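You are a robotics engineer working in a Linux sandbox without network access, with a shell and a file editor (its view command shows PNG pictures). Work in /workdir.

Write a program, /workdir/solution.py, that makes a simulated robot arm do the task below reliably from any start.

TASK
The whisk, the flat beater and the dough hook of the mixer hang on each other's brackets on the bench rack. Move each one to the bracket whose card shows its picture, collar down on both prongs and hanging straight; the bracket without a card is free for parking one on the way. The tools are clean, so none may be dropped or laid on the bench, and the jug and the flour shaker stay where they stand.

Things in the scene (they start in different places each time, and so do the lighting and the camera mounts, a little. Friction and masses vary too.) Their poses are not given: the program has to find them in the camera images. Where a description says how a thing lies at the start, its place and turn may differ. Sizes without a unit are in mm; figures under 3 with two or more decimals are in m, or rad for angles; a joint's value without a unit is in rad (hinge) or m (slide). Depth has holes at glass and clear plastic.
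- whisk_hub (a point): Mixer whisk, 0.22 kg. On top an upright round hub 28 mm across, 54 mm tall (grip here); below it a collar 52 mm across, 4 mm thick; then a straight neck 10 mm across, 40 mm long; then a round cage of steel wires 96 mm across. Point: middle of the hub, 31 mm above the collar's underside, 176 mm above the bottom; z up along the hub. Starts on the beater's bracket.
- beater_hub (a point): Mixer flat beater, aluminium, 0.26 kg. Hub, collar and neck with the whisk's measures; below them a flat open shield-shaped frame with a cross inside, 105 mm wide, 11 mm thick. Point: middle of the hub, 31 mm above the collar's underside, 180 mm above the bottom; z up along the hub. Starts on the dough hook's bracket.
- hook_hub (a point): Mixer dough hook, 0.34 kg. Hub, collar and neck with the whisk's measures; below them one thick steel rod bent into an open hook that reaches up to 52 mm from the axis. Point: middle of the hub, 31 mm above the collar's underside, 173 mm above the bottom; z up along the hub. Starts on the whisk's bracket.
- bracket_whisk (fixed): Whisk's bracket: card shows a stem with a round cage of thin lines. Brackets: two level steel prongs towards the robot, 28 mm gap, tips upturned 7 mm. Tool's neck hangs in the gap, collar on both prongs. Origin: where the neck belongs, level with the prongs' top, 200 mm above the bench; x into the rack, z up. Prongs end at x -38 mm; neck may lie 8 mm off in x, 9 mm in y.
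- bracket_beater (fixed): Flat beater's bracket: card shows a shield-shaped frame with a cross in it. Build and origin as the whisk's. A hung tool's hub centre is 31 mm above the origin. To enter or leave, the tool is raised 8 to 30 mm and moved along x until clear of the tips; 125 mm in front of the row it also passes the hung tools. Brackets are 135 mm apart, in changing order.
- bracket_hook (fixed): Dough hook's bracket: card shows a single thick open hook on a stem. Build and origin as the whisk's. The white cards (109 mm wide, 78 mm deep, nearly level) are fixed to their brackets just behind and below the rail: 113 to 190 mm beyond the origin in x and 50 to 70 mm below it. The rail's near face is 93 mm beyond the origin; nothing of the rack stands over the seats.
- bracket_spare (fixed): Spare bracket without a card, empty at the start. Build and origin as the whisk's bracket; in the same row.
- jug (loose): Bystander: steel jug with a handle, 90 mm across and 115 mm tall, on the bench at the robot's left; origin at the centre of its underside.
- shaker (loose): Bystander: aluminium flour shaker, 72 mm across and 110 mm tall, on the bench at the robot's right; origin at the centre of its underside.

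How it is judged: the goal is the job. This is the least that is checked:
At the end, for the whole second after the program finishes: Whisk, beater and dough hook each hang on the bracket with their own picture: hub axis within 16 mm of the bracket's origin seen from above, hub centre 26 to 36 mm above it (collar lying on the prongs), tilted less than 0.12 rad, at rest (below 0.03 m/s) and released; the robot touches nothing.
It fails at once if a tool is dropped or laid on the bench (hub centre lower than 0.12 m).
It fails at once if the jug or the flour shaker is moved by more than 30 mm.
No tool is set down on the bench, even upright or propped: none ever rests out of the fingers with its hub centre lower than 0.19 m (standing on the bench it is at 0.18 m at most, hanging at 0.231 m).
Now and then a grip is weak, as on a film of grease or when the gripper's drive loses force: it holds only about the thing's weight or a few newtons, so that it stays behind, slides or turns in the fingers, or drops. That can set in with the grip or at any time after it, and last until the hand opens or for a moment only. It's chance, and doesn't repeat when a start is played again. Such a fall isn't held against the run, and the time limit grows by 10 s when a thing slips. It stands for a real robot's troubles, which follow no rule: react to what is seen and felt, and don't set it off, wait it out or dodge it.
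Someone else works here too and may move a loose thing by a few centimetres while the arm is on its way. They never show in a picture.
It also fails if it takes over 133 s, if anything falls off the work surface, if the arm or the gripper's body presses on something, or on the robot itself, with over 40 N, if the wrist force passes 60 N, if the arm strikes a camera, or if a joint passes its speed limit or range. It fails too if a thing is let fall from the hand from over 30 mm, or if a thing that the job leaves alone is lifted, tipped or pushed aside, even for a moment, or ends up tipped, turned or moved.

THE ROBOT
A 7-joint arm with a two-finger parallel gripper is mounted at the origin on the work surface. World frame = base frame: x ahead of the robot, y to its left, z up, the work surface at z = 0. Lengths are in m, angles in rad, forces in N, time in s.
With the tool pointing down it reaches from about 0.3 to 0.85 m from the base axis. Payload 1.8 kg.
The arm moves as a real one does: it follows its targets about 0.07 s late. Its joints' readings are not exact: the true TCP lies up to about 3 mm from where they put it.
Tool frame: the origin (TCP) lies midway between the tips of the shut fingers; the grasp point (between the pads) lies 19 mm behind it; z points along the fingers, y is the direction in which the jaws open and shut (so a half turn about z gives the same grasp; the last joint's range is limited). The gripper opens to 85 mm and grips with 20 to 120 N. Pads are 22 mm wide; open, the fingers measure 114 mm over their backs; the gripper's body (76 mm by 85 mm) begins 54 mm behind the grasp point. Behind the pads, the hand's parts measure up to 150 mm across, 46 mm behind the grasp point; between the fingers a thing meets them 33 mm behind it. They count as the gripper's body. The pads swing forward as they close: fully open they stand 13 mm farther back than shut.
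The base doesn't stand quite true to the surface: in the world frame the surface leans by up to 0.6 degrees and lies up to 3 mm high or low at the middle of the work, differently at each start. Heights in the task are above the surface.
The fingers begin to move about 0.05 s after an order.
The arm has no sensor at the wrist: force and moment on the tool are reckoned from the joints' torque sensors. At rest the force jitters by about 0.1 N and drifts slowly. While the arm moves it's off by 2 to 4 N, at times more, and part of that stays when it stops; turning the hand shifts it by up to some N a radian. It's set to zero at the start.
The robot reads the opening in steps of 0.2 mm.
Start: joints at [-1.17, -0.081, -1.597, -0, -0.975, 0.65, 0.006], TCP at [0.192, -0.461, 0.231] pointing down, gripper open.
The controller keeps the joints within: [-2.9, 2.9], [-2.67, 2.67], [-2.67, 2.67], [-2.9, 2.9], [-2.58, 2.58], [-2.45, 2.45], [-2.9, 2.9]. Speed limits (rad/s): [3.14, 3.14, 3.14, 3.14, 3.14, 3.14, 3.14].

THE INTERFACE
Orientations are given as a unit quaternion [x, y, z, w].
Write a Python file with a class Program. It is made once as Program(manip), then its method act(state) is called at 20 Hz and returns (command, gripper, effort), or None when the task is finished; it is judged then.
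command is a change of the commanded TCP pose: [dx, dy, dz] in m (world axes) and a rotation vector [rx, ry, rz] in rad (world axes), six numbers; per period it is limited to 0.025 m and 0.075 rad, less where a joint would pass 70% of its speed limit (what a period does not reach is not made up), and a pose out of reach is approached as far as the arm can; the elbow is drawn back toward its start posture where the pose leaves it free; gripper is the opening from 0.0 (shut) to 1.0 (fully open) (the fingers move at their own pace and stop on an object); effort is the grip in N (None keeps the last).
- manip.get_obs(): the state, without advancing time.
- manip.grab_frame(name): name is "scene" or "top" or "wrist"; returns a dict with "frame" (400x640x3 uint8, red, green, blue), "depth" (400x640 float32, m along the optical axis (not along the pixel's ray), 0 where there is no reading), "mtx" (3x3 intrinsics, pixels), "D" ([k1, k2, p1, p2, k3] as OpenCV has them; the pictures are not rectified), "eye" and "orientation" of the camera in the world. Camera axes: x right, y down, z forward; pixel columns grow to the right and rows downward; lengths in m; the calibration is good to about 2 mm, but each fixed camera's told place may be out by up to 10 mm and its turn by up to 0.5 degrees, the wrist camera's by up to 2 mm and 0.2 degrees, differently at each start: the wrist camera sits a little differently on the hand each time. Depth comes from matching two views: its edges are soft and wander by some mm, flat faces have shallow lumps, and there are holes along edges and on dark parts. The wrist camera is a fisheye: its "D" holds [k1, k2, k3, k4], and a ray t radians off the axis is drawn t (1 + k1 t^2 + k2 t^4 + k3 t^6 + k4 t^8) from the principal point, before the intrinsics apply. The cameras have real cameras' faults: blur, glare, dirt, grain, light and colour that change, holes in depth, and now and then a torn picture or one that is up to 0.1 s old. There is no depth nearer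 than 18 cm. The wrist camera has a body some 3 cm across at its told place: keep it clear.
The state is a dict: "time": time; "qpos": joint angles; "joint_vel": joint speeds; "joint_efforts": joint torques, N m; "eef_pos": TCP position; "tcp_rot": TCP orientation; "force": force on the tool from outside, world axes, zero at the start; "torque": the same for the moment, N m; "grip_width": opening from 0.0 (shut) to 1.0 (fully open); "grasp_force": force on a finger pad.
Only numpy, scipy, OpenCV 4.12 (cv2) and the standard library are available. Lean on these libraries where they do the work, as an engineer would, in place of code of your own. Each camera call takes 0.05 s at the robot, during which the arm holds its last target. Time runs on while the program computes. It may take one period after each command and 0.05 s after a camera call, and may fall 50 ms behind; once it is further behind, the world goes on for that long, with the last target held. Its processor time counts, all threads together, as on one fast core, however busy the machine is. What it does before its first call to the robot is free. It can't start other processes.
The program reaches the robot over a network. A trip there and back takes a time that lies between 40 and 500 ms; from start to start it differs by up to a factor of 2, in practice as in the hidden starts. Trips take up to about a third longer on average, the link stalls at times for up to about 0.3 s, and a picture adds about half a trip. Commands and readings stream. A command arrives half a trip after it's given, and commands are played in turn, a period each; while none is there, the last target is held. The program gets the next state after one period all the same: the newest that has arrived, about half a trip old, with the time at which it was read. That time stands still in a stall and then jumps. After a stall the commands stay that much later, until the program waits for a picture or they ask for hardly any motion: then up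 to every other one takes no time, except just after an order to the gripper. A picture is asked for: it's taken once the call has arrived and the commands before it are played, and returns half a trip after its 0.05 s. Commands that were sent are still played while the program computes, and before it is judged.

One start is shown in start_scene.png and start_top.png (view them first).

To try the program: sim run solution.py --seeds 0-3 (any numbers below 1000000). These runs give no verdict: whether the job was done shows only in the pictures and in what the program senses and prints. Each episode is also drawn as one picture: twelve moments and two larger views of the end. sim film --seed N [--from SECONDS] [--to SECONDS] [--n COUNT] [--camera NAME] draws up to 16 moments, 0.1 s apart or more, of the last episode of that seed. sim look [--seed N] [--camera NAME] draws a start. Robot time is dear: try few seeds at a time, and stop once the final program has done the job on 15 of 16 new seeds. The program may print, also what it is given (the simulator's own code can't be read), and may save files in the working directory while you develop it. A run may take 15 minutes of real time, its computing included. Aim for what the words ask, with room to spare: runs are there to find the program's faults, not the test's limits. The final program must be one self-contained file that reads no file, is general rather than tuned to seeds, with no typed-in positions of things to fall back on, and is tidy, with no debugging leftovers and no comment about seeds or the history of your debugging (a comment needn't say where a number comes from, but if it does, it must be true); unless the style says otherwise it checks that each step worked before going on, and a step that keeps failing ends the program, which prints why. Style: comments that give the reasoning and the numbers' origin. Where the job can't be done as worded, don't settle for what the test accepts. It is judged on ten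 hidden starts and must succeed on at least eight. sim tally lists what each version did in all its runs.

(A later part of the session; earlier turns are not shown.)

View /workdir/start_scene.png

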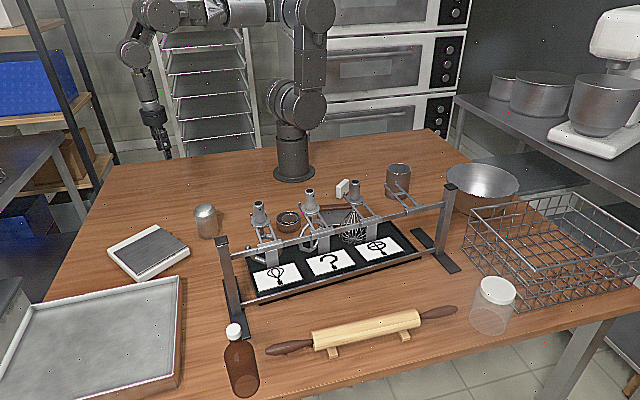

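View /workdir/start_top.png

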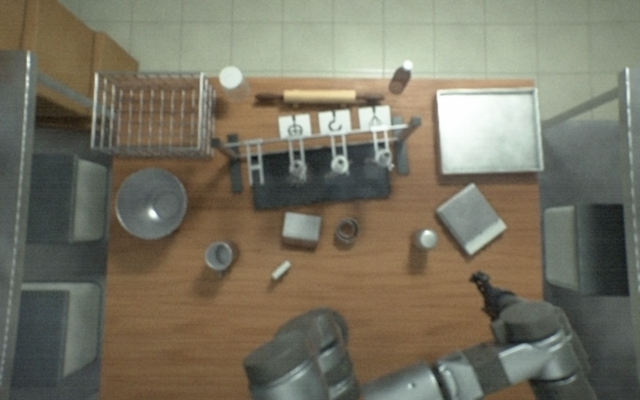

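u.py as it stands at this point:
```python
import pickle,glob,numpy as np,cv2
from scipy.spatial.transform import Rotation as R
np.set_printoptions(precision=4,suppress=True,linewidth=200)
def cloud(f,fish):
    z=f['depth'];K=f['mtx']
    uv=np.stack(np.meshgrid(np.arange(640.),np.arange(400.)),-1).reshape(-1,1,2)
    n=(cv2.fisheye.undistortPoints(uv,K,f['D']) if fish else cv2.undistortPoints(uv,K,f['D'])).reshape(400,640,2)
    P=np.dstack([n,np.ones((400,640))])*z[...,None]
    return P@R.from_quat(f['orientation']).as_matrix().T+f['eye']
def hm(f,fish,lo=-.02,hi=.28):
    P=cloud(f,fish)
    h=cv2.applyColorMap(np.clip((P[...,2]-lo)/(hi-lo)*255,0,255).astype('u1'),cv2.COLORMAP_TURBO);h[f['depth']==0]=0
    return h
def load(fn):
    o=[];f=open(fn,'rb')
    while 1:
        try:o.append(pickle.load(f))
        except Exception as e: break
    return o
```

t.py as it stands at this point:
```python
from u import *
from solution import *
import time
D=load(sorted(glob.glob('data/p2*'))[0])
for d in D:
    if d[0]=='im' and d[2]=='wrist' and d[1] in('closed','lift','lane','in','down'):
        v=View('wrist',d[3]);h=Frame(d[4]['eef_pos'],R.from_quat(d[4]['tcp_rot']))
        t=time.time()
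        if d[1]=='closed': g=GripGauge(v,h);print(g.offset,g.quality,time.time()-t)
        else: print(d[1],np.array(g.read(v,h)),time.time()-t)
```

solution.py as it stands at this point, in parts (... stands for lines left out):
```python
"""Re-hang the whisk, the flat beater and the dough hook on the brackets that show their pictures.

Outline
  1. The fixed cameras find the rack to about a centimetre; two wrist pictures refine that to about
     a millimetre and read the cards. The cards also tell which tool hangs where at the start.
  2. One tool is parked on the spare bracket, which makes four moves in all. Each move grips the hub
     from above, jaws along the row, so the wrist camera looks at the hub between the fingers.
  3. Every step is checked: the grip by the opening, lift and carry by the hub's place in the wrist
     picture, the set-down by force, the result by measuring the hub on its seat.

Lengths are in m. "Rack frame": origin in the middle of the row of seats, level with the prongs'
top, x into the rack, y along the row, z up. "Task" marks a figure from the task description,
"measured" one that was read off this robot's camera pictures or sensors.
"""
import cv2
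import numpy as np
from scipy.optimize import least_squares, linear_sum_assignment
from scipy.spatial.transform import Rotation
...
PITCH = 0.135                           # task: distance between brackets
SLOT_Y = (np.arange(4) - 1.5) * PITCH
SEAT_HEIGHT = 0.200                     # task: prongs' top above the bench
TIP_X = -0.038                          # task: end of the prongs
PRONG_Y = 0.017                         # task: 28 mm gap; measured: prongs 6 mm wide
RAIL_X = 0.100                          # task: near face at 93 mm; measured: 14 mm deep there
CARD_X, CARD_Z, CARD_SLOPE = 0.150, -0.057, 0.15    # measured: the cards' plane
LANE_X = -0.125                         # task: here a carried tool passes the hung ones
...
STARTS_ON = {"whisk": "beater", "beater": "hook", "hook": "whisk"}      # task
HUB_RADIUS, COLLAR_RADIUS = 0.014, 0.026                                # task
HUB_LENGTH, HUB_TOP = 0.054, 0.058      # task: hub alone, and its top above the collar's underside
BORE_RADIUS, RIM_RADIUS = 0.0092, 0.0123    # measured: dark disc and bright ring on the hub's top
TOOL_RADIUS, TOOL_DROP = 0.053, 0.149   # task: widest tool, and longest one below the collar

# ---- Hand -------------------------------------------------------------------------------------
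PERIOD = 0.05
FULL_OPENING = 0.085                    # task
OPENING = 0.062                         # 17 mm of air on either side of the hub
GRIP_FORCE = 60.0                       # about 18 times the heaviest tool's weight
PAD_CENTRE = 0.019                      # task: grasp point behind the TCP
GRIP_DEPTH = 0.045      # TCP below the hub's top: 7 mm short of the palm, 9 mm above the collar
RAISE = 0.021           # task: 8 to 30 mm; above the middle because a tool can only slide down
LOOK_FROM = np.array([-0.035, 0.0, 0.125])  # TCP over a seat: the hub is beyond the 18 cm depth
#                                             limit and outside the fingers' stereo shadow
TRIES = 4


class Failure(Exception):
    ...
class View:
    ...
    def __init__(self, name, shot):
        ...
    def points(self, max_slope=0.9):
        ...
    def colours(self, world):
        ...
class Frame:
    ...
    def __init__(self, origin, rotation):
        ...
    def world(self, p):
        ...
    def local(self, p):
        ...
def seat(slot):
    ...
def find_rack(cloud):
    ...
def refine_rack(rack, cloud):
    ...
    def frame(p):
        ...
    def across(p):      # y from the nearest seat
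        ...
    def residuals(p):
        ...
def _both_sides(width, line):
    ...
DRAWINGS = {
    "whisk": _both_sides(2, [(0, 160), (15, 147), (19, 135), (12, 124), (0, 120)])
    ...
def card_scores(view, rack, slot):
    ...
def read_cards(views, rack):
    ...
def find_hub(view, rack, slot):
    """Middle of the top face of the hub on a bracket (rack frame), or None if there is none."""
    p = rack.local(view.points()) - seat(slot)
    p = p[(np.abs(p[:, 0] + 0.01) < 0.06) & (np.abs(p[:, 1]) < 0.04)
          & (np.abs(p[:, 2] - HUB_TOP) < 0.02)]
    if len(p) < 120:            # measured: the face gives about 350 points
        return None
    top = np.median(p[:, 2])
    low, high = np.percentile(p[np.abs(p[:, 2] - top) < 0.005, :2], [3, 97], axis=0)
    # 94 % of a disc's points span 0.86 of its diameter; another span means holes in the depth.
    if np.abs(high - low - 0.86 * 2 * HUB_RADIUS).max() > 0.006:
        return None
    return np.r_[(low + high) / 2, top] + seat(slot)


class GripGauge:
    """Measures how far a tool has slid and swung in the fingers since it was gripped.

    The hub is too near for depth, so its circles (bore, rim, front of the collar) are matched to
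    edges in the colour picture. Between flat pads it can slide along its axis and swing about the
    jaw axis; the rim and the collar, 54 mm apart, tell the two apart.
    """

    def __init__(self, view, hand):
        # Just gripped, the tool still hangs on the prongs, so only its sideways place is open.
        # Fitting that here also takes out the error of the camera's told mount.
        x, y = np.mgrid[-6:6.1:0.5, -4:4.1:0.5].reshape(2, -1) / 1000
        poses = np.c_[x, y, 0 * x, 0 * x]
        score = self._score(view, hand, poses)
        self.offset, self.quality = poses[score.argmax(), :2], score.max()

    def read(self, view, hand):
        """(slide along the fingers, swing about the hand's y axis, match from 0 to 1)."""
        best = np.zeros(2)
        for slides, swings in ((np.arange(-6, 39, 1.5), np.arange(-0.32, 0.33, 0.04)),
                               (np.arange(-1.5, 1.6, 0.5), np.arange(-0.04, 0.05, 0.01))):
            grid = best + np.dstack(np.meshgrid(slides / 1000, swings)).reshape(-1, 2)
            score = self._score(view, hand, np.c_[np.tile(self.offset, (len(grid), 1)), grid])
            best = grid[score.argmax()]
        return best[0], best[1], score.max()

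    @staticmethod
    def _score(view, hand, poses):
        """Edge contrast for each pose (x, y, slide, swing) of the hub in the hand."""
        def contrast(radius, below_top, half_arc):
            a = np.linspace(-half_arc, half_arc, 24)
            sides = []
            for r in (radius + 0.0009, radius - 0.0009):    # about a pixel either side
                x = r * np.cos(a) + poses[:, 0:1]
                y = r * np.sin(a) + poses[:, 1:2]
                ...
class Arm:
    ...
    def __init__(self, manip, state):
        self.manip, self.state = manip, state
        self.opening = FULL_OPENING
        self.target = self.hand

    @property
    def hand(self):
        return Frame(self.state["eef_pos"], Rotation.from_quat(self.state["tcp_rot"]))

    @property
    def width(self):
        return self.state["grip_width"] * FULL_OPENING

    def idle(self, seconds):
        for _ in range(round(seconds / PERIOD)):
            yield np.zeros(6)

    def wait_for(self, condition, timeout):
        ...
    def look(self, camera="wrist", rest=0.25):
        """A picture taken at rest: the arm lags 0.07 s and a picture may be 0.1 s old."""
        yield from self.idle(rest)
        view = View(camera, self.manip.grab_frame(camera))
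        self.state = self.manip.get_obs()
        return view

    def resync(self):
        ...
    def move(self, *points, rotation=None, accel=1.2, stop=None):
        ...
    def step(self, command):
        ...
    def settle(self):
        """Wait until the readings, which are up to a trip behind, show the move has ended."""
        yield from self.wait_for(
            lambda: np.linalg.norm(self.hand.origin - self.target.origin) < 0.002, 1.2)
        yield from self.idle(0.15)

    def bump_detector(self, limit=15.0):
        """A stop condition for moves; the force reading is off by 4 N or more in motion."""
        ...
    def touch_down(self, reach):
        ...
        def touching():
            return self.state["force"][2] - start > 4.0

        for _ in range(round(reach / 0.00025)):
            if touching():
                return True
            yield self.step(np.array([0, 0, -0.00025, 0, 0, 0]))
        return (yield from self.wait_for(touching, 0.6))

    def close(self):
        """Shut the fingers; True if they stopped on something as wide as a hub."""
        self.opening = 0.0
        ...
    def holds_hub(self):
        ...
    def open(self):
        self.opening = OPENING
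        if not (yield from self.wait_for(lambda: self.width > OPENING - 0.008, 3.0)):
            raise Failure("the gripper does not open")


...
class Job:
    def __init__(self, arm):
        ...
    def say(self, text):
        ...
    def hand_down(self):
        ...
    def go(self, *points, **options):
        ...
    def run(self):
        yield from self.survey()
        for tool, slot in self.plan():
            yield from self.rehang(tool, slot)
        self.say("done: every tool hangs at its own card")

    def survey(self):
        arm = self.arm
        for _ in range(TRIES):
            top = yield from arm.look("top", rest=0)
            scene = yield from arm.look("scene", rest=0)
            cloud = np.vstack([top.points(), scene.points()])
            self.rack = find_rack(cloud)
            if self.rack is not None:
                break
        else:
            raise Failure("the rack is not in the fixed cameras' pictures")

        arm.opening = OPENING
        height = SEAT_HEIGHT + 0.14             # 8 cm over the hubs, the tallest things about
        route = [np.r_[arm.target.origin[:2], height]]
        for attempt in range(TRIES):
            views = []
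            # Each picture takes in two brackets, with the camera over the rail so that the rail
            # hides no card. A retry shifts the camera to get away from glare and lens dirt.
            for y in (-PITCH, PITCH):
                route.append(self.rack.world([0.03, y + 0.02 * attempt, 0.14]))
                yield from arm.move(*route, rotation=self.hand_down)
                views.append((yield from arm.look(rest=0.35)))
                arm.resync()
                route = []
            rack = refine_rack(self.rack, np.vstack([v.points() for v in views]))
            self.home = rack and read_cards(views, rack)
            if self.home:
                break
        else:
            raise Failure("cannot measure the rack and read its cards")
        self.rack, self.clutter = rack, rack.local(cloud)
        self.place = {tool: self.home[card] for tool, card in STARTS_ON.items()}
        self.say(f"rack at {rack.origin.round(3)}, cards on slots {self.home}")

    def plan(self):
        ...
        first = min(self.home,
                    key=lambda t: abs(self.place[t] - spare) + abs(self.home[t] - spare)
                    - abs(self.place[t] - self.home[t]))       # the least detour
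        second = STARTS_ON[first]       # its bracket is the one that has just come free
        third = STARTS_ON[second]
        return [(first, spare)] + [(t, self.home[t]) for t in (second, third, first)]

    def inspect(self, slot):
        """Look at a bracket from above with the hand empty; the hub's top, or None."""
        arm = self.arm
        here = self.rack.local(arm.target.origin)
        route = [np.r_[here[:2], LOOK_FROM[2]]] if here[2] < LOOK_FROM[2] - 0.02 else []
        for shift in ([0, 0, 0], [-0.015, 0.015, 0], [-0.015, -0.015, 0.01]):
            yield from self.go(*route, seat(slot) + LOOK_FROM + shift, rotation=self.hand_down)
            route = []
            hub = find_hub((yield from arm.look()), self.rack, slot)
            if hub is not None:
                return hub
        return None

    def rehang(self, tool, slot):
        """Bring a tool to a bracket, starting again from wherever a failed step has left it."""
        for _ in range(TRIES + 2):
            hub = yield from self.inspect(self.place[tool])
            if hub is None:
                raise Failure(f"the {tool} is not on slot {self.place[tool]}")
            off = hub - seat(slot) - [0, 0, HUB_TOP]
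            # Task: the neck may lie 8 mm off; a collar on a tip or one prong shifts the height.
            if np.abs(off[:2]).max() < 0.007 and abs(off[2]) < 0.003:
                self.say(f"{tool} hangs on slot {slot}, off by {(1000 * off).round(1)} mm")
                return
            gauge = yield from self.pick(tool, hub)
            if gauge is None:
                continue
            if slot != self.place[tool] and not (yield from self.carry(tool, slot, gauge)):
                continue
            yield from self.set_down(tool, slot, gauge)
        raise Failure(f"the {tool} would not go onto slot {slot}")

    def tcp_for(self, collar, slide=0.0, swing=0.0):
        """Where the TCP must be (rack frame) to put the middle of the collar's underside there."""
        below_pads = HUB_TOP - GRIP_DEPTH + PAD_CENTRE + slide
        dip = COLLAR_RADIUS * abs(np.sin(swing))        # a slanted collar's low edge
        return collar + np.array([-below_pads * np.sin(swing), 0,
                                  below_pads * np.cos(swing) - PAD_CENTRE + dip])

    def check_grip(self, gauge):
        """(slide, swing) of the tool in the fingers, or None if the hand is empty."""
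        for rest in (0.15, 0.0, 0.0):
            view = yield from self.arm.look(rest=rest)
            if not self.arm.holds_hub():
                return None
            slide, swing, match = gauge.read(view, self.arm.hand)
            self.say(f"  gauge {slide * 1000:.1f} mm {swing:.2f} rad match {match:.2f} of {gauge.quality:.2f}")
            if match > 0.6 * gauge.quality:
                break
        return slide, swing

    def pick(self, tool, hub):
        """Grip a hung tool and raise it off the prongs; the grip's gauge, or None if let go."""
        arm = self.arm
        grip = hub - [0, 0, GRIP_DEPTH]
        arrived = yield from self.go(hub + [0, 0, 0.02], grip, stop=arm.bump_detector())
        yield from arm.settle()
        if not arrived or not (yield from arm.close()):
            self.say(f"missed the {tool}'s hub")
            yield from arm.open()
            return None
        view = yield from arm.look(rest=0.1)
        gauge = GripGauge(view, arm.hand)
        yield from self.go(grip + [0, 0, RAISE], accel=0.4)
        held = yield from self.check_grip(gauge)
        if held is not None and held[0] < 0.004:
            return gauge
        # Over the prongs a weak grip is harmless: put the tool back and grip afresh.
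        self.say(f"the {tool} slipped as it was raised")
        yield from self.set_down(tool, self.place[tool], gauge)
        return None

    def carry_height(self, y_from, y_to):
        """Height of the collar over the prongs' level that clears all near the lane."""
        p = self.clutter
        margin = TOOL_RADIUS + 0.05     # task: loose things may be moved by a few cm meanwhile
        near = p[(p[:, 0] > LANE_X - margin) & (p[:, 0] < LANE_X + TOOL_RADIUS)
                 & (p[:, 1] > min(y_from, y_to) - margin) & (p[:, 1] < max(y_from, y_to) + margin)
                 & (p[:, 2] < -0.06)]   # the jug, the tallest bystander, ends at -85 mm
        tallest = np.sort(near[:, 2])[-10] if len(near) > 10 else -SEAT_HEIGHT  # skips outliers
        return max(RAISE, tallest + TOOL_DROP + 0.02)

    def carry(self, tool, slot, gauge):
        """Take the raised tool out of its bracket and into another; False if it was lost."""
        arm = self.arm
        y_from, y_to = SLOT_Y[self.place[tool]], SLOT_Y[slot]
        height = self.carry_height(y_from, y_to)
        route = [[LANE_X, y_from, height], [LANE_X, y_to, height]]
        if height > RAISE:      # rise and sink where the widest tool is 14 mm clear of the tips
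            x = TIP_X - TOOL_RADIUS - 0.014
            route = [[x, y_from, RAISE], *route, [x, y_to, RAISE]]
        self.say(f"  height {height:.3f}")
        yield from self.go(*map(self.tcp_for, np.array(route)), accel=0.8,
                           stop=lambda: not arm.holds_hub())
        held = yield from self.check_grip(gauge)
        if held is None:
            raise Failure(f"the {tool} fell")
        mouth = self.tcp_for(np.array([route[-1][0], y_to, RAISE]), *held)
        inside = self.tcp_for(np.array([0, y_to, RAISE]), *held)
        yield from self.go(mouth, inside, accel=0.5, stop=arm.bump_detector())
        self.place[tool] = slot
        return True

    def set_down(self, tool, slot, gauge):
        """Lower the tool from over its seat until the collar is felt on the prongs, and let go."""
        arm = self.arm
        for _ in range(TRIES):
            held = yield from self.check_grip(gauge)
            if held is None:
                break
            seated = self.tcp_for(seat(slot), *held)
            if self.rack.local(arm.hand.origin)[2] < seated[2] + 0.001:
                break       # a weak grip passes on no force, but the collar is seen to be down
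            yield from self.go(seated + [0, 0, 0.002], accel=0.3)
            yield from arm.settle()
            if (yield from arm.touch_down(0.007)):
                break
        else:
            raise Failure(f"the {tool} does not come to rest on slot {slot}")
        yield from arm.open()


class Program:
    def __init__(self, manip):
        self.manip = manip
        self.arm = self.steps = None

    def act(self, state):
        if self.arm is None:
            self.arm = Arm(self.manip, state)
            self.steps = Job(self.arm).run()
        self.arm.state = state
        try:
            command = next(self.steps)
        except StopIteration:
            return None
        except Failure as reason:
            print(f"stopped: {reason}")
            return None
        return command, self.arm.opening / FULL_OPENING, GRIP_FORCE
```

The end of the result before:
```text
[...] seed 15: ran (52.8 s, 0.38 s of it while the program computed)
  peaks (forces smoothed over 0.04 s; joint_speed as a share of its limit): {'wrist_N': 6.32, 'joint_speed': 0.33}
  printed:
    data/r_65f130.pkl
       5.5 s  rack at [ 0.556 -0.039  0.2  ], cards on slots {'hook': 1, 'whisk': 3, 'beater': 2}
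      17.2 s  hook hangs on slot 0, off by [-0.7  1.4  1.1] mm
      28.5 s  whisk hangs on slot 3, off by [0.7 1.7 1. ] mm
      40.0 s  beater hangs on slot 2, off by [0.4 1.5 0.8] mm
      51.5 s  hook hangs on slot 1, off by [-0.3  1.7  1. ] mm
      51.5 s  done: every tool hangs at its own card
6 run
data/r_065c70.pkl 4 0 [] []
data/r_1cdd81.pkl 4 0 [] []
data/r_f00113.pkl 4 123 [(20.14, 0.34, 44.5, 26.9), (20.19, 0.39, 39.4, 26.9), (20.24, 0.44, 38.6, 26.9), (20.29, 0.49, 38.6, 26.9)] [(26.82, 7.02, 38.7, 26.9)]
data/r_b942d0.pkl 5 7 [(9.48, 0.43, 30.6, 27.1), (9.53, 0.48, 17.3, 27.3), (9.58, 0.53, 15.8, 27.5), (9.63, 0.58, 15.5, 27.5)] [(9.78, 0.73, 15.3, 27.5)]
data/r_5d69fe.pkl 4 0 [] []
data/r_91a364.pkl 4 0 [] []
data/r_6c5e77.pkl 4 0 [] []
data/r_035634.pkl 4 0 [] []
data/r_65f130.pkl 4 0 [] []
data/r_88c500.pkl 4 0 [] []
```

```bash
cd /workdir; cat solution.py dev_tail.py > drop.py; cat >> drop.py <<'E'
def carry(self,tool,slot,gauge):
    y=SLOT_Y[self.place[tool]]
    yield from self.go(*map(self.tcp_for,np.array([[LANE_X,y,RAISE],[LANE_X,0,RAISE]])),accel=.8)
    yield from self.arm.open()
    yield from self.go([LANE_X-.08,0,.16])
    for i in range(3):
        yield from self.arm.look(rest=.7); self.say('still running')
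    raise Failure('end of drop test')
Job.carry=carry
E
sim run drop.py --seeds 16
cat > t.py <<'E'
from u import *
from solution import *
o=[]
for n in ['1cdd81','f00113','6c5e77','b942d0']:
    I=[d for d in load('data/r_%s.pkl'%n) if d[0]=='im'][:4]
    V=[View(d[2],d[3]) for d in I];r=find_rack(np.vstack([v.points() for v in V[:2]]));r=refine_rack(r,np.vstack([v.points() for v in V[2:]]))
    row=[]
    for v in V[:2]:
        P=r.local(v.points());P=P[np.argsort(P[:,2])];P=P[P[:,2]<-.06]
        im=np.zeros((400,900,3),'u1');a=((.05-P[:,0])*1000).astype(int);b=((.45-P[:,1])*1000).astype(int);k=(a>=0)&(a<397)&(b>=0)&(b<897)
        col=cv2.applyColorMap(np.clip((P[k,2]+.2)/.14*255,0,255).astype('u1')[:,None],cv2.COLORMAP_TURBO)[:,0]
        for i in range(3):
            for j in range(3): im[a[k]+i,b[k]+j]=col
        cv2.rectangle(im,(195,122),(705,228),(255,255,255));row.append(im)
    o.append(np.hstack(row))
cv2.imwrite('z.png',np.vstack(o))
E
python3 t.py
```

View /workdir/z.png

```text
seed 16: ran (17.27 s, 0.34 s of it while the program computed)
  peaks (forces smoothed over 0.04 s; joint_speed as a share of its limit): {'wrist_N': 7.13, 'joint_speed': 0.28}
  printed:
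    data/r_30d6d0.pkl
       5.7 s  rack at [0.614 0.013 0.204], cards on slots {'whisk': 1, 'beater': 3, 'hook': 2}
       9.9 s    gauge 1.0 mm 0.02 rad match 0.49 of 0.47
      14.1 s  still running
      15.0 s  still running
      15.9 s  still running
    stopped: end of drop test
seed 16 drawn, picture: /workdir/pics/film_17_16.png
1 run
```

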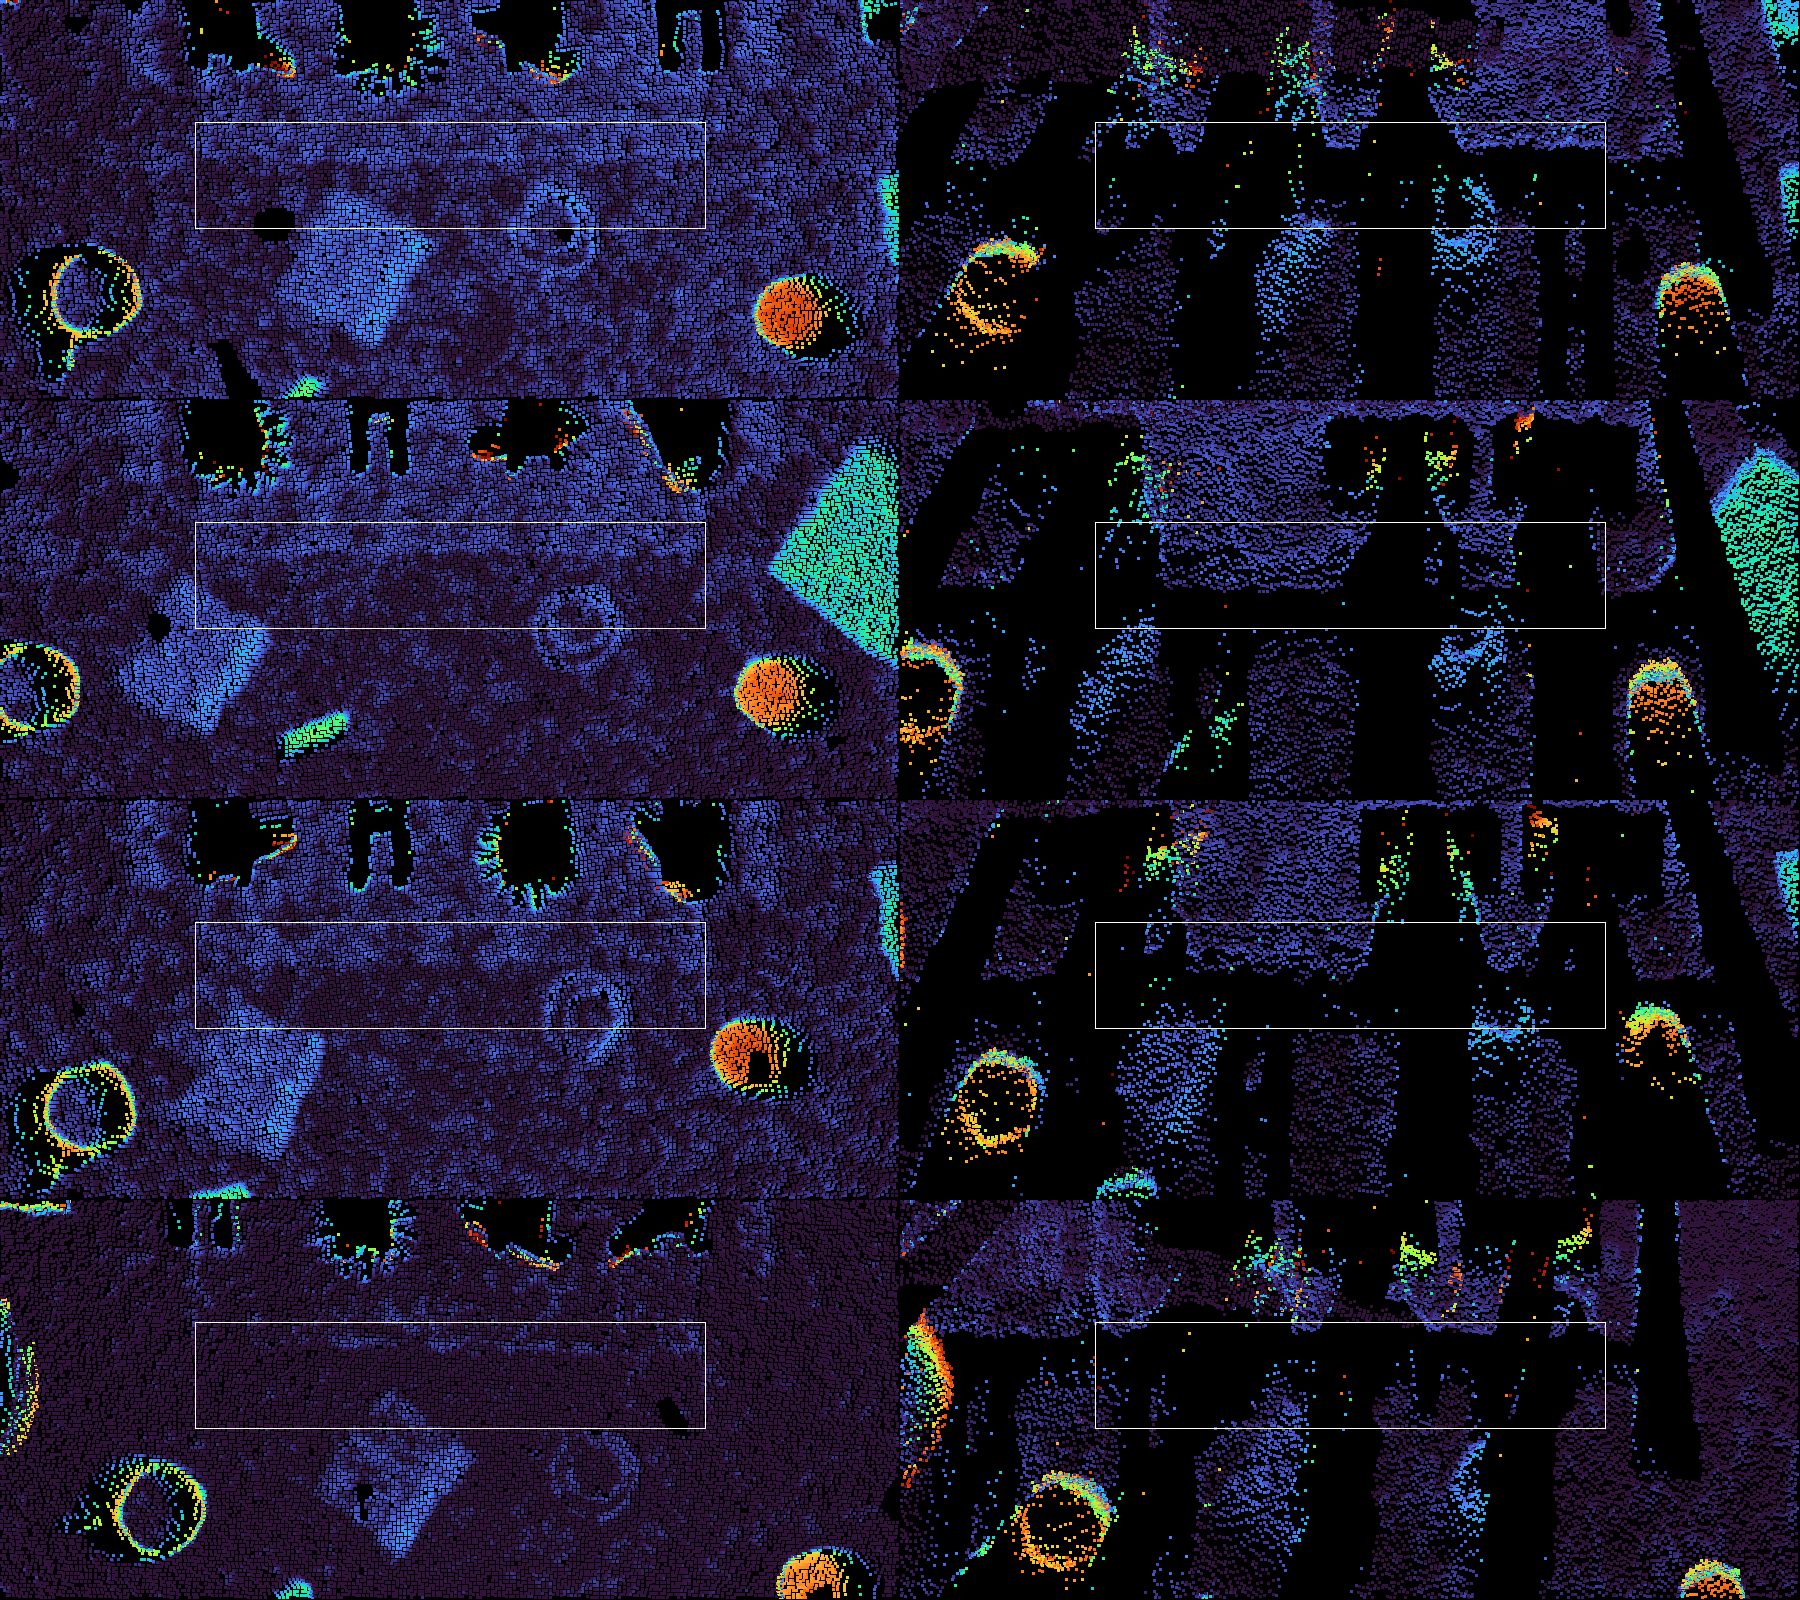

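```bash
cd /workdir; cat > t.py <<'E'
from u import *
I=[d for d in load('data/r_30d6d0.pkl') if d[0]=='im'][-1]
f=I[3];cv2.imwrite('z.png',cv2.resize(np.hstack([f['frame'][60:330,130:510,::-1],hm(f,1,-.01,.12)[60:330,130:510]]),None,fx=2.5,fy=2.5))
E
python3 t.py
```

View /workdir/pics/film_17_16.png

View /workdir/z.png

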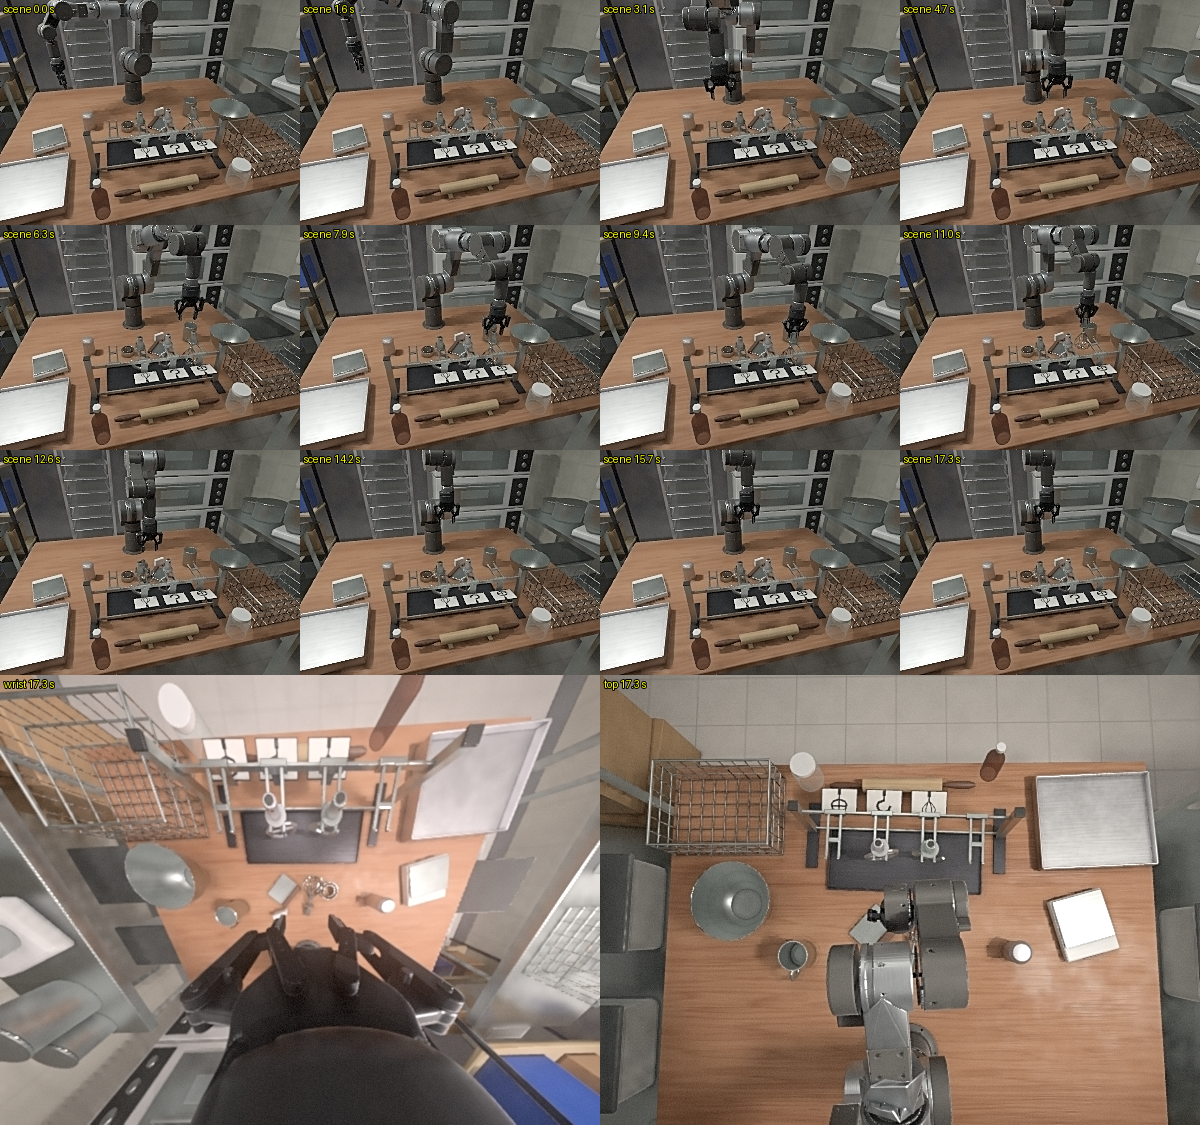

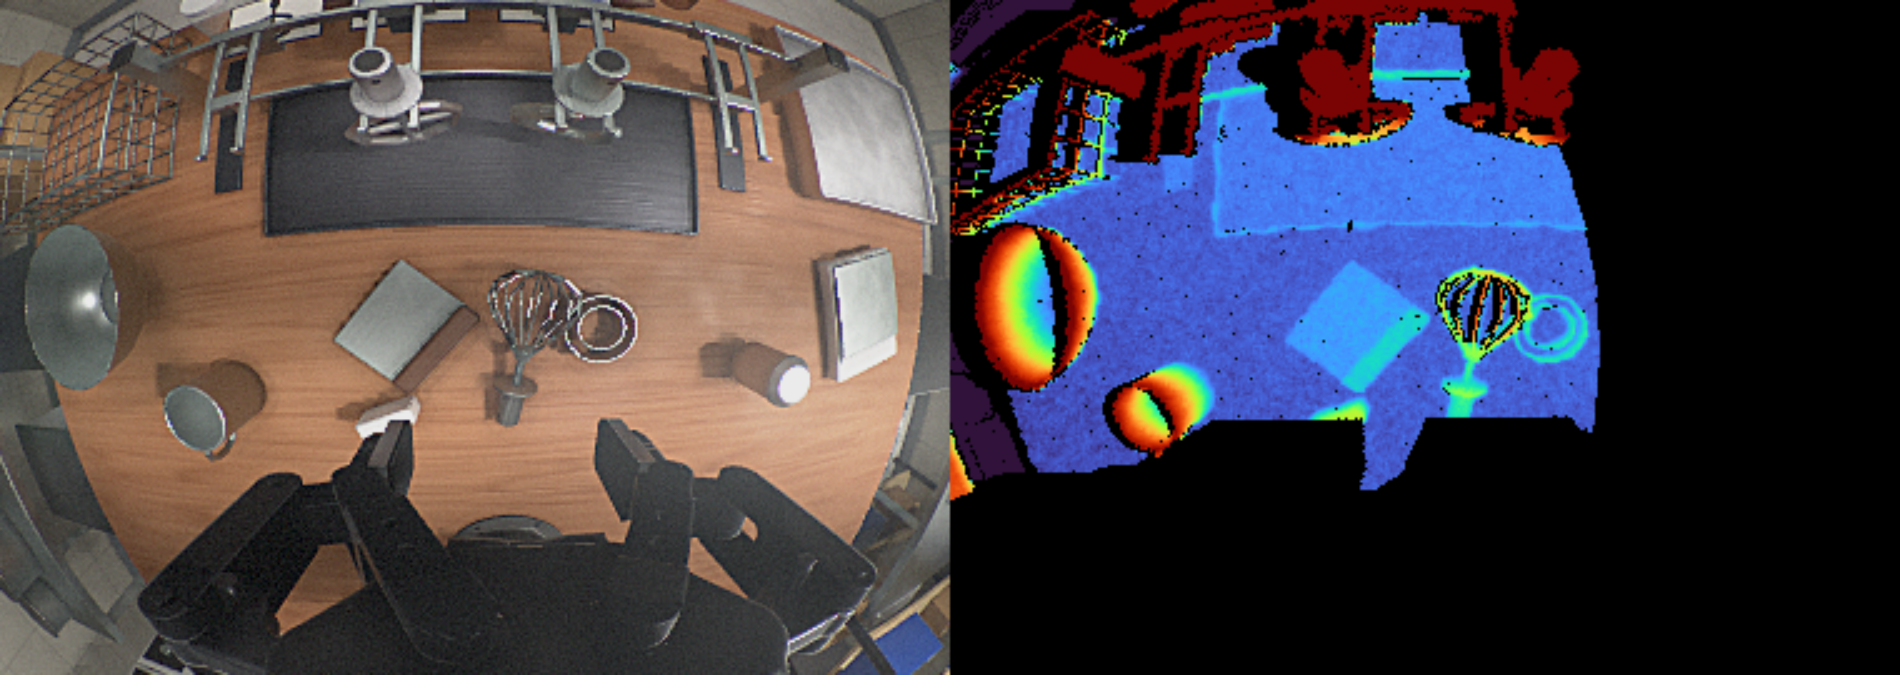

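```bash
cd /workdir; python3 - <<'E'
s=open('solution.py').read()
def rep(a,b):
    global s
    assert s.count(a)==1,a
    s=s.replace(a,b)
rep('''  3. Every step is checked: the grip by the opening, lift and carry by the hub's place in the wrist
     picture, the set-down by force, the result by measuring the hub on its seat.
''','''  3. Every step is checked: the grip by opening and pad force, lift and carry by the hub's place in
     the wrist picture, the set-down by force, the result by measuring the hub on its seat.
  4. A grip found weak over the prongs is renewed. In the lane it cannot be, so the hand squeezes
     harder and allows for the slip. A tool that has fallen is not clean any more and is not put
     back on the rack: the program stops and says so.
''')
rep('''GRIP_FORCE = 60.0                       # about 18 times the heaviest tool's weight
''','''GRIP_FORCE = 60.0                       # about 18 times the heaviest tool's weight
MAX_GRIP_FORCE = 120.0                  # task
''')
rep('''TRIES = 4
''','''TRIES = 4               # of any one step before the program gives up
''')
a=s.index("    def read(self, view, hand):");b=s.index("    @staticmethod")
s=s[:a]+'''    def read(self, view, hand):
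        """(slide along the fingers, swing about the hand's y axis, whether the match is good)."""
        def best(slides, swings):
            grid = np.dstack(np.meshgrid(slides, swings)).reshape(-1, 2)
            score = self._score(view, hand, np.c_[np.tile(self.offset, (len(grid), 1)), grid])
            return (*grid[score.argmax()], score.max())

        # After 40 mm of slide the hub has all but left the pads.
        slide, swing, match = best(np.arange(-0.006, 0.040, 0.001), np.arange(-0.48, 0.49, 0.03))
        if abs(swing) < 0.1:    # measured: an unmoved tool reads up to 0.08 rad
            slide, swing, match = best(np.arange(-0.006, 0.040, 0.0005), [0.0])
        return slide, swing, match > 0.6 * self.quality

'''+s[b:]
rep('''        self.opening = FULL_OPENING
        self.target = self.hand
''','''        self.opening = FULL_OPENING
        self.target = self.hand
        self.gripping = False   # the fingers have closed on a hub
        self.sagged = False     # and their force has since been felt to give way

    def update(self, state):
        self.state = state
        # Measured: a sound grip stays within 2 N of the order.
        if self.gripping and state["grasp_force"] < 0.8 * GRIP_FORCE:
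            self.sagged = True

    @property
    def effort(self):
        return MAX_GRIP_FORCE if self.sagged else GRIP_FORCE
''')
rep("        self.state = self.manip.get_obs()\n","        self.update(self.manip.get_obs())\n")
rep('''        yield from self.wait_for(
            lambda: self.state["grasp_force"] > 0.8 * GRIP_FORCE or self.width < 0.01, 1.8)
        return self.holds_hub()
''','''        yield from self.wait_for(
            lambda: self.holds_hub() and self.state["grasp_force"] > 2 or self.width < 0.01, 2.5)
        yield from self.idle(0.15)      # measured: the force builds up within 0.1 s
        self.gripping = self.holds_hub()
        return self.gripping
''')
rep('''        self.opening = OPENING
        if not (yield''','''        self.opening, self.gripping, self.sagged = OPENING, False, False
        if not (yield''')
rep('''            yield from self.rehang(tool, slot)
        self.say(''','''            yield from self.rehang(tool, slot)
        # Look at each tool once more, nearest first, in case a later move has disturbed it.
        for tool in sorted(self.home, key=lambda t: abs(self.home[t] - slot)):
            yield from self.rehang(tool, self.home[tool])
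        self.say(''')
rep('''            cloud = np.vstack([top.points(), scene.points()])
            self.rack = find_rack(cloud)
''','''            self.rack = find_rack(np.vstack([top.points(), scene.points()]))
''')
rep('''        self.rack, self.clutter = rack, rack.local(cloud)
''','''        # The scene camera sees the lane through the rack, which leaves stray points in it.
        self.rack, self.clutter = rack, rack.local(top.points())
''')
a=s.index("    def inspect(self, slot):");b=s.index("class Program:")
s=s[:a]+'''    def inspect(self, slot):
        """Look at a bracket from above with the hand empty; the hub's top, or None."""
        arm = self.arm
        here = self.rack.local(arm.target.origin)
        route = [np.r_[here[:2], LOOK_FROM[2]]] if here[2] < LOOK_FROM[2] - 0.02 else []
        # Holes in the depth move with the camera, so each new try looks from another place.
        for shift in ([0, 0, 0], [-0.015, 0.015, 0], [-0.015, -0.015, 0.01], [0.01, 0, 0.02]):
            yield from self.go(*route, seat(slot) + LOOK_FROM + shift, rotation=self.hand_down)
            route = []
            hub = find_hub((yield from arm.look()), self.rack, slot)
            arm.resync()
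            if hub is not None:
                return hub
        return None

    def rehang(self, tool, slot):
        """Bring a tool to a bracket, starting again from wherever a failed step has left it."""
        for tries_left in range(TRIES, -1, -1):
            hub = yield from self.inspect(self.place[tool])
            if hub is None:
                raise Failure(f"the {tool} is not on slot {self.place[tool]}; "
                              "if it has fallen it must be washed")
            off = hub - seat(slot) - [0, 0, HUB_TOP]
            # Task: the neck may lie 8 mm off. A collar on a tip or in the gap shows here too,
            # because a lean of 0.12 rad shifts the hub's top by 7 mm.
            if np.abs(off[:2]).max() < 0.007 and abs(off[2]) < 0.004:
                self.say(f"{tool} hangs on slot {slot}, off by {(1000 * off).round(1)} mm")
                return
            gauge = tries_left and (yield from self.pick(tool, hub))
            if gauge and slot != self.place[tool]:
                yield from self.carry(tool, slot, gauge)
            if gauge:
                yield from self.set_down(tool, gauge)
        raise Failure(f"the {tool} is still not seated on slot {slot} after {TRIES} grips")

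    def bring(self, *collars, slip=(0.0, 0.0), **options):
        """Move the middle of the collar's underside through points of the rack frame.

        The hand makes up for the slip (slide, swing), so that the tool is upright and on course.
        """
        slide, swing = slip
        rotation = self.hand_down * Rotation.from_euler("y", -swing)
        pads = np.array(collars) + [0, 0, HUB_TOP - GRIP_DEPTH + PAD_CENTRE + slide]
        tcp = self.rack.world(pads) + rotation.apply([0, 0, PAD_CENTRE])
        return self.arm.move(*tcp, rotation=rotation, **options)

    def measure_slip(self, gauge):
        """(slide, swing) of the tool in the fingers, or None if the hand is empty."""
        for rest in (0.15, 0.0, 0.0):       # further pictures only if the first is spoilt
            view = yield from self.arm.look(rest=rest)
            if not self.arm.holds_hub():
                return None
            slide, swing, good = gauge.read(view, self.arm.hand)
            if good:
                break
        return slide, swing

    def pick(self, tool, hub):
        """Grip a hung tool and raise it off the prongs; the grip's gauge, or None if let go."""
        arm = self.arm
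        arrived = yield from self.go(hub + [0, 0, 0.02], hub - [0, 0, GRIP_DEPTH],
                                     stop=arm.bump_detector())
        if arrived:
            yield from arm.settle()
        if not arrived or not (yield from arm.close()):
            self.say(f"missed the {tool}'s hub")
            yield from arm.open()
            return None
        gauge = GripGauge((yield from arm.look(rest=0)), arm.hand)
        yield from self.bring([*hub[:2], RAISE], accel=0.4)
        slip = yield from self.measure_slip(gauge)
        # Measured: without any slip the gauge reads within 2 mm.
        if slip is not None and slip[0] < 0.003 and slip[1] == 0 and not arm.sagged:
            return gauge
        # Over the prongs a weak grip is harmless: put the tool back and grip afresh.
        self.say(f"weak grip on the {tool}, putting it back")
        yield from self.set_down(tool, gauge)
        return None

    def carry_height(self, y_from, y_to):
        """Height of the collar over the prongs' level that clears all that is near the lane."""
        p = self.clutter
        margin = TOOL_RADIUS + 0.06     # task: loose things may be moved by a few cm meanwhile
        near = p[(p[:, 0] > LANE_X - margin) & (p[:, 0] < LANE_X + TOOL_RADIUS)
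                 & (p[:, 1] > min(y_from, y_to) - margin) & (p[:, 1] < max(y_from, y_to) + margin)
                 & (p[:, 2] < -0.06)]   # the jug, the tallest bystander, ends at -85 mm
        tallest = np.sort(near[:, 2])[-5] if len(near) > 5 else -SEAT_HEIGHT    # skips strays
        return max(RAISE, tallest + TOOL_DROP + 0.02)

    def carry(self, tool, slot, gauge):
        """Take the raised tool out of its bracket, along the lane and in over another seat."""
        arm = self.arm
        y_from, y_to = SLOT_Y[self.place[tool]], SLOT_Y[slot]
        height = self.carry_height(y_from, y_to)
        route = [[LANE_X, y_from, height], [LANE_X, y_to, height]]
        if height > RAISE:      # rise and sink where the widest tool is 14 mm clear of the tips
            x = TIP_X - TOOL_RADIUS - 0.014
            route = [[x, y_from, RAISE], *route, [x, y_to, RAISE]]
        yield from self.bring(*route, accel=1.0, stop=lambda: not arm.holds_hub())
        for _ in range(TRIES):
            slip = yield from self.measure_slip(gauge)
            if slip is None:
                return          # if it has caught on its old bracket, the next look finds it there
            if slip[0] > 0.003 or slip[1]:
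                self.say(f"the {tool} has slid {1000 * slip[0]:.0f} mm and swung {slip[1]:.2f} rad")
                yield from self.bring(route[-1], slip=slip, accel=0.5)
            self.place[tool] = slot
            if (yield from self.bring([0, y_to, RAISE], slip=slip, accel=0.6,
                                      stop=arm.bump_detector())):
                return
            self.say(f"the {tool} met something on its way in, backing out")
            yield from self.bring(route[-1], slip=slip, accel=0.6)
        raise Failure(f"the {tool} does not go into slot {slot}")

    def set_down(self, tool, gauge):
        """Lower the tool from over its seat until the collar is on the prongs, and let go."""
        arm, slot = self.arm, self.place[tool]
        for attempt in range(TRIES):
            slip = yield from self.measure_slip(gauge)
            if slip is None:
                break
            # A weak grip passes on too little force to be felt, but the gauge shows the collar
            # to be down, and the hub being pushed back up between the pads.
            pads = self.rack.local(arm.hand.world([0, 0, -PAD_CENTRE]))
            gap = pads[2] - (HUB_TOP - GRIP_DEPTH + PAD_CENTRE + slip[0])
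            if attempt and gap < 0.0015:
                break
            yield from self.bring(seat(slot) + [0, 0, 0.002], slip=slip, accel=0.3,
                                  stop=arm.bump_detector())
            yield from arm.settle()
            if (yield from arm.touch_down(0.007)):
                break
        else:
            raise Failure(f"the {tool} does not come to rest on slot {slot}")
        yield from arm.open()


'''+s[b:]
rep("        self.arm.state = state\n","        self.arm.update(state)\n")
rep("FULL_OPENING, GRIP_FORCE","FULL_OPENING, self.arm.effort")
open('solution.py','w').write(s)
E
cat > t.py <<'E'
from u import *
from solution import *
# replay gauge on all logged grips
import time
res=[]
for fn in glob.glob('data/r_*'):
    g=None
    for d in load(fn):
        if d[0]=='im' and d[2]=='wrist':
            st=d[4]
            if st['grasp_force']<5: g=None;continue
            v=View('wrist',d[3]);h=Frame(st['eef_pos'],R.from_quat(st['tcp_rot']))
            if g is None: g=GripGauge(v,h)
            else:
                t=time.time();r=g.read(v,h);res.append(r)
                if abs(r[0])>.0016 or r[1] or not r[2]: print(fn,st['time'],r,g.offset)
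print(len(res),time.time()-t)
E
python3 t.py
cat solution.py dev_tail.py > inj.py; cat >> inj.py <<'E'
_carry=Job.carry
CASES=[(.015,0),(.028,0),(.008,.25),(.012,-.25)]
def carry(self,tool,slot,gauge):
    # re-grip the tool lower / at an angle, but keep the old gauge: looks like a slip in the lane
    sl,sw=CASES.pop(0) if CASES else (0,0);arm=self.arm
    c=self.rack.local(arm.target.origin)[:2]
    yield from self.bring([*c,0],accel=.3);yield from arm.settle();yield from arm.open()
    yield from self.bring([*c,0],slip=(sl,sw));yield from arm.settle();yield from arm.close()
    yield from self.bring([*c,RAISE],slip=(sl,sw),accel=.4)
    yield from self.bring([LANE_X,c[1],RAISE],slip=(sl,sw))
    self.say(f'injected {sl} {sw}')
    yield from _carry(self,tool,slot,gauge)
Job.carry=carry
E
sim run inj.py --seeds 17-18
```

```text
data/r_b942d0.pkl 10.3583 (np.float64(0.006500000000000011), np.float64(0.0), np.True_) [-0.0025  0.0005]
data/r_b942d0.pkl 10.7333 (np.float64(0.006500000000000011), np.float64(0.0), np.True_) [-0.0025  0.0005]
123 0.0297701358795166
seed 17: ran (21.09 s, 0.64 s of it while the program computed)
  peaks (forces smoothed over 0.04 s; joint_speed as a share of its limit): {'wrist_N': 22.99, 'joint_speed': 0.32}
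  printed:
    data/r_23a7dd.pkl
       5.8 s  rack at [ 0.562 -0.05   0.203], cards on slots {'whisk': 0, 'hook': 3, 'beater': 2}
      14.5 s  injected 0.015 0
    stopped: the whisk is not on slot 2; if it has fallen it must be washed
seed 18: stopped at 78.93 s: the program stopped with an error, or used up its computing time (78.93 s, 0.56 s of it while the program computed)
  peaks (forces smoothed over 0.04 s; joint_speed as a share of its limit): {'wrist_N': 7.19, 'joint_speed': 0.4}
  printed:
    Traceback (most recent call last):
      File "/workdir/inj.py", line 653, in act
        r=_P.act(s,st); s.rec('st',dict(st),s.arm.target.origin,s.arm.opening); return r
      File "/workdir/inj.py", line 632, in act
        command = next(self.steps)
      File "/workdir/inj.py", line 433, in run
        yield from self.rehang(tool, slot)
      File "/workdir/inj.py", line 516, in rehang
        yield from self.set_down(tool, gauge)
      File "/workdir/inj.py", line 602, in set_down
        slip = yield from self.measure_slip(gauge)
               ^^^^^^^^^^^^^^^^^^^^^^^^^^^^^^^^^^^
      File "/workdir/inj.py", line 533, in measure_slip
        view = yield from self.arm.look(rest=rest)
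               ^^^^^^^^^^^^^^^^^^^^^^^^^^^^^^^^^^^
      File "/workdir/inj.py", line 326, in look
        view = View(camera, self.manip.grab_frame(camera))
                            ~~~~~~~~~~~~~~~~~~~~~^^^^^^^^
      File "/workdir/inj.py", line 645, in grab_frame
        f=s.m.grab_frame(c); s.rec('im','',c,f,s.m.get_obs()); return f
                             ~~~~~^^^^^^^^^^^^^^^^^^^^^^^^^^^
      File "/workdir/inj.py", line 651, in rec
        def rec(s,*a): pickle.dump(a,s.f); s.f.flush()
                       ~~~~~~~~~~~^^^^^^^
    OSError: [Errno 27] File too large
    data/r_de43f2.pkl
       5.7 s  rack at [0.533 0.063 0.206], cards on slots {'beater': 1, 'whisk': 3, 'hook': 2}
      10.0 s  weak grip on the beater, putting it back
      20.9 s  injected 0.015 0
      22.7 s  the beater has slid 21 mm and swung 0.00 rad
      28.0 s  beater hangs on slot 0, off by [1.5 0.6 0.8] mm
      36.8 s  injected 0.028 0
      38.7 s  the hook has slid 27 mm and swung 0.00 rad
      44.2 s  hook hangs on slot 2, off by [0.2 1.3 0.6] mm
      48.4 s  weak grip on the whisk, putting it back
      59.2 s  injected 0.008 0.25
      61.5 s  the whisk has slid 7 mm and swung 0.24 rad
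      66.7 s  whisk hangs on slot 3, off by [0.1 0.6 0.5] mm
      75.6 s  injected 0.012 -0.25
      77.0 s  the beater has slid 12 mm and swung -0.24 rad
seed 17 drawn, picture: /workdir/pics/film_19_17.png
seed 18 drawn, picture: /workdir/pics/film_19_18.png
2 run
```

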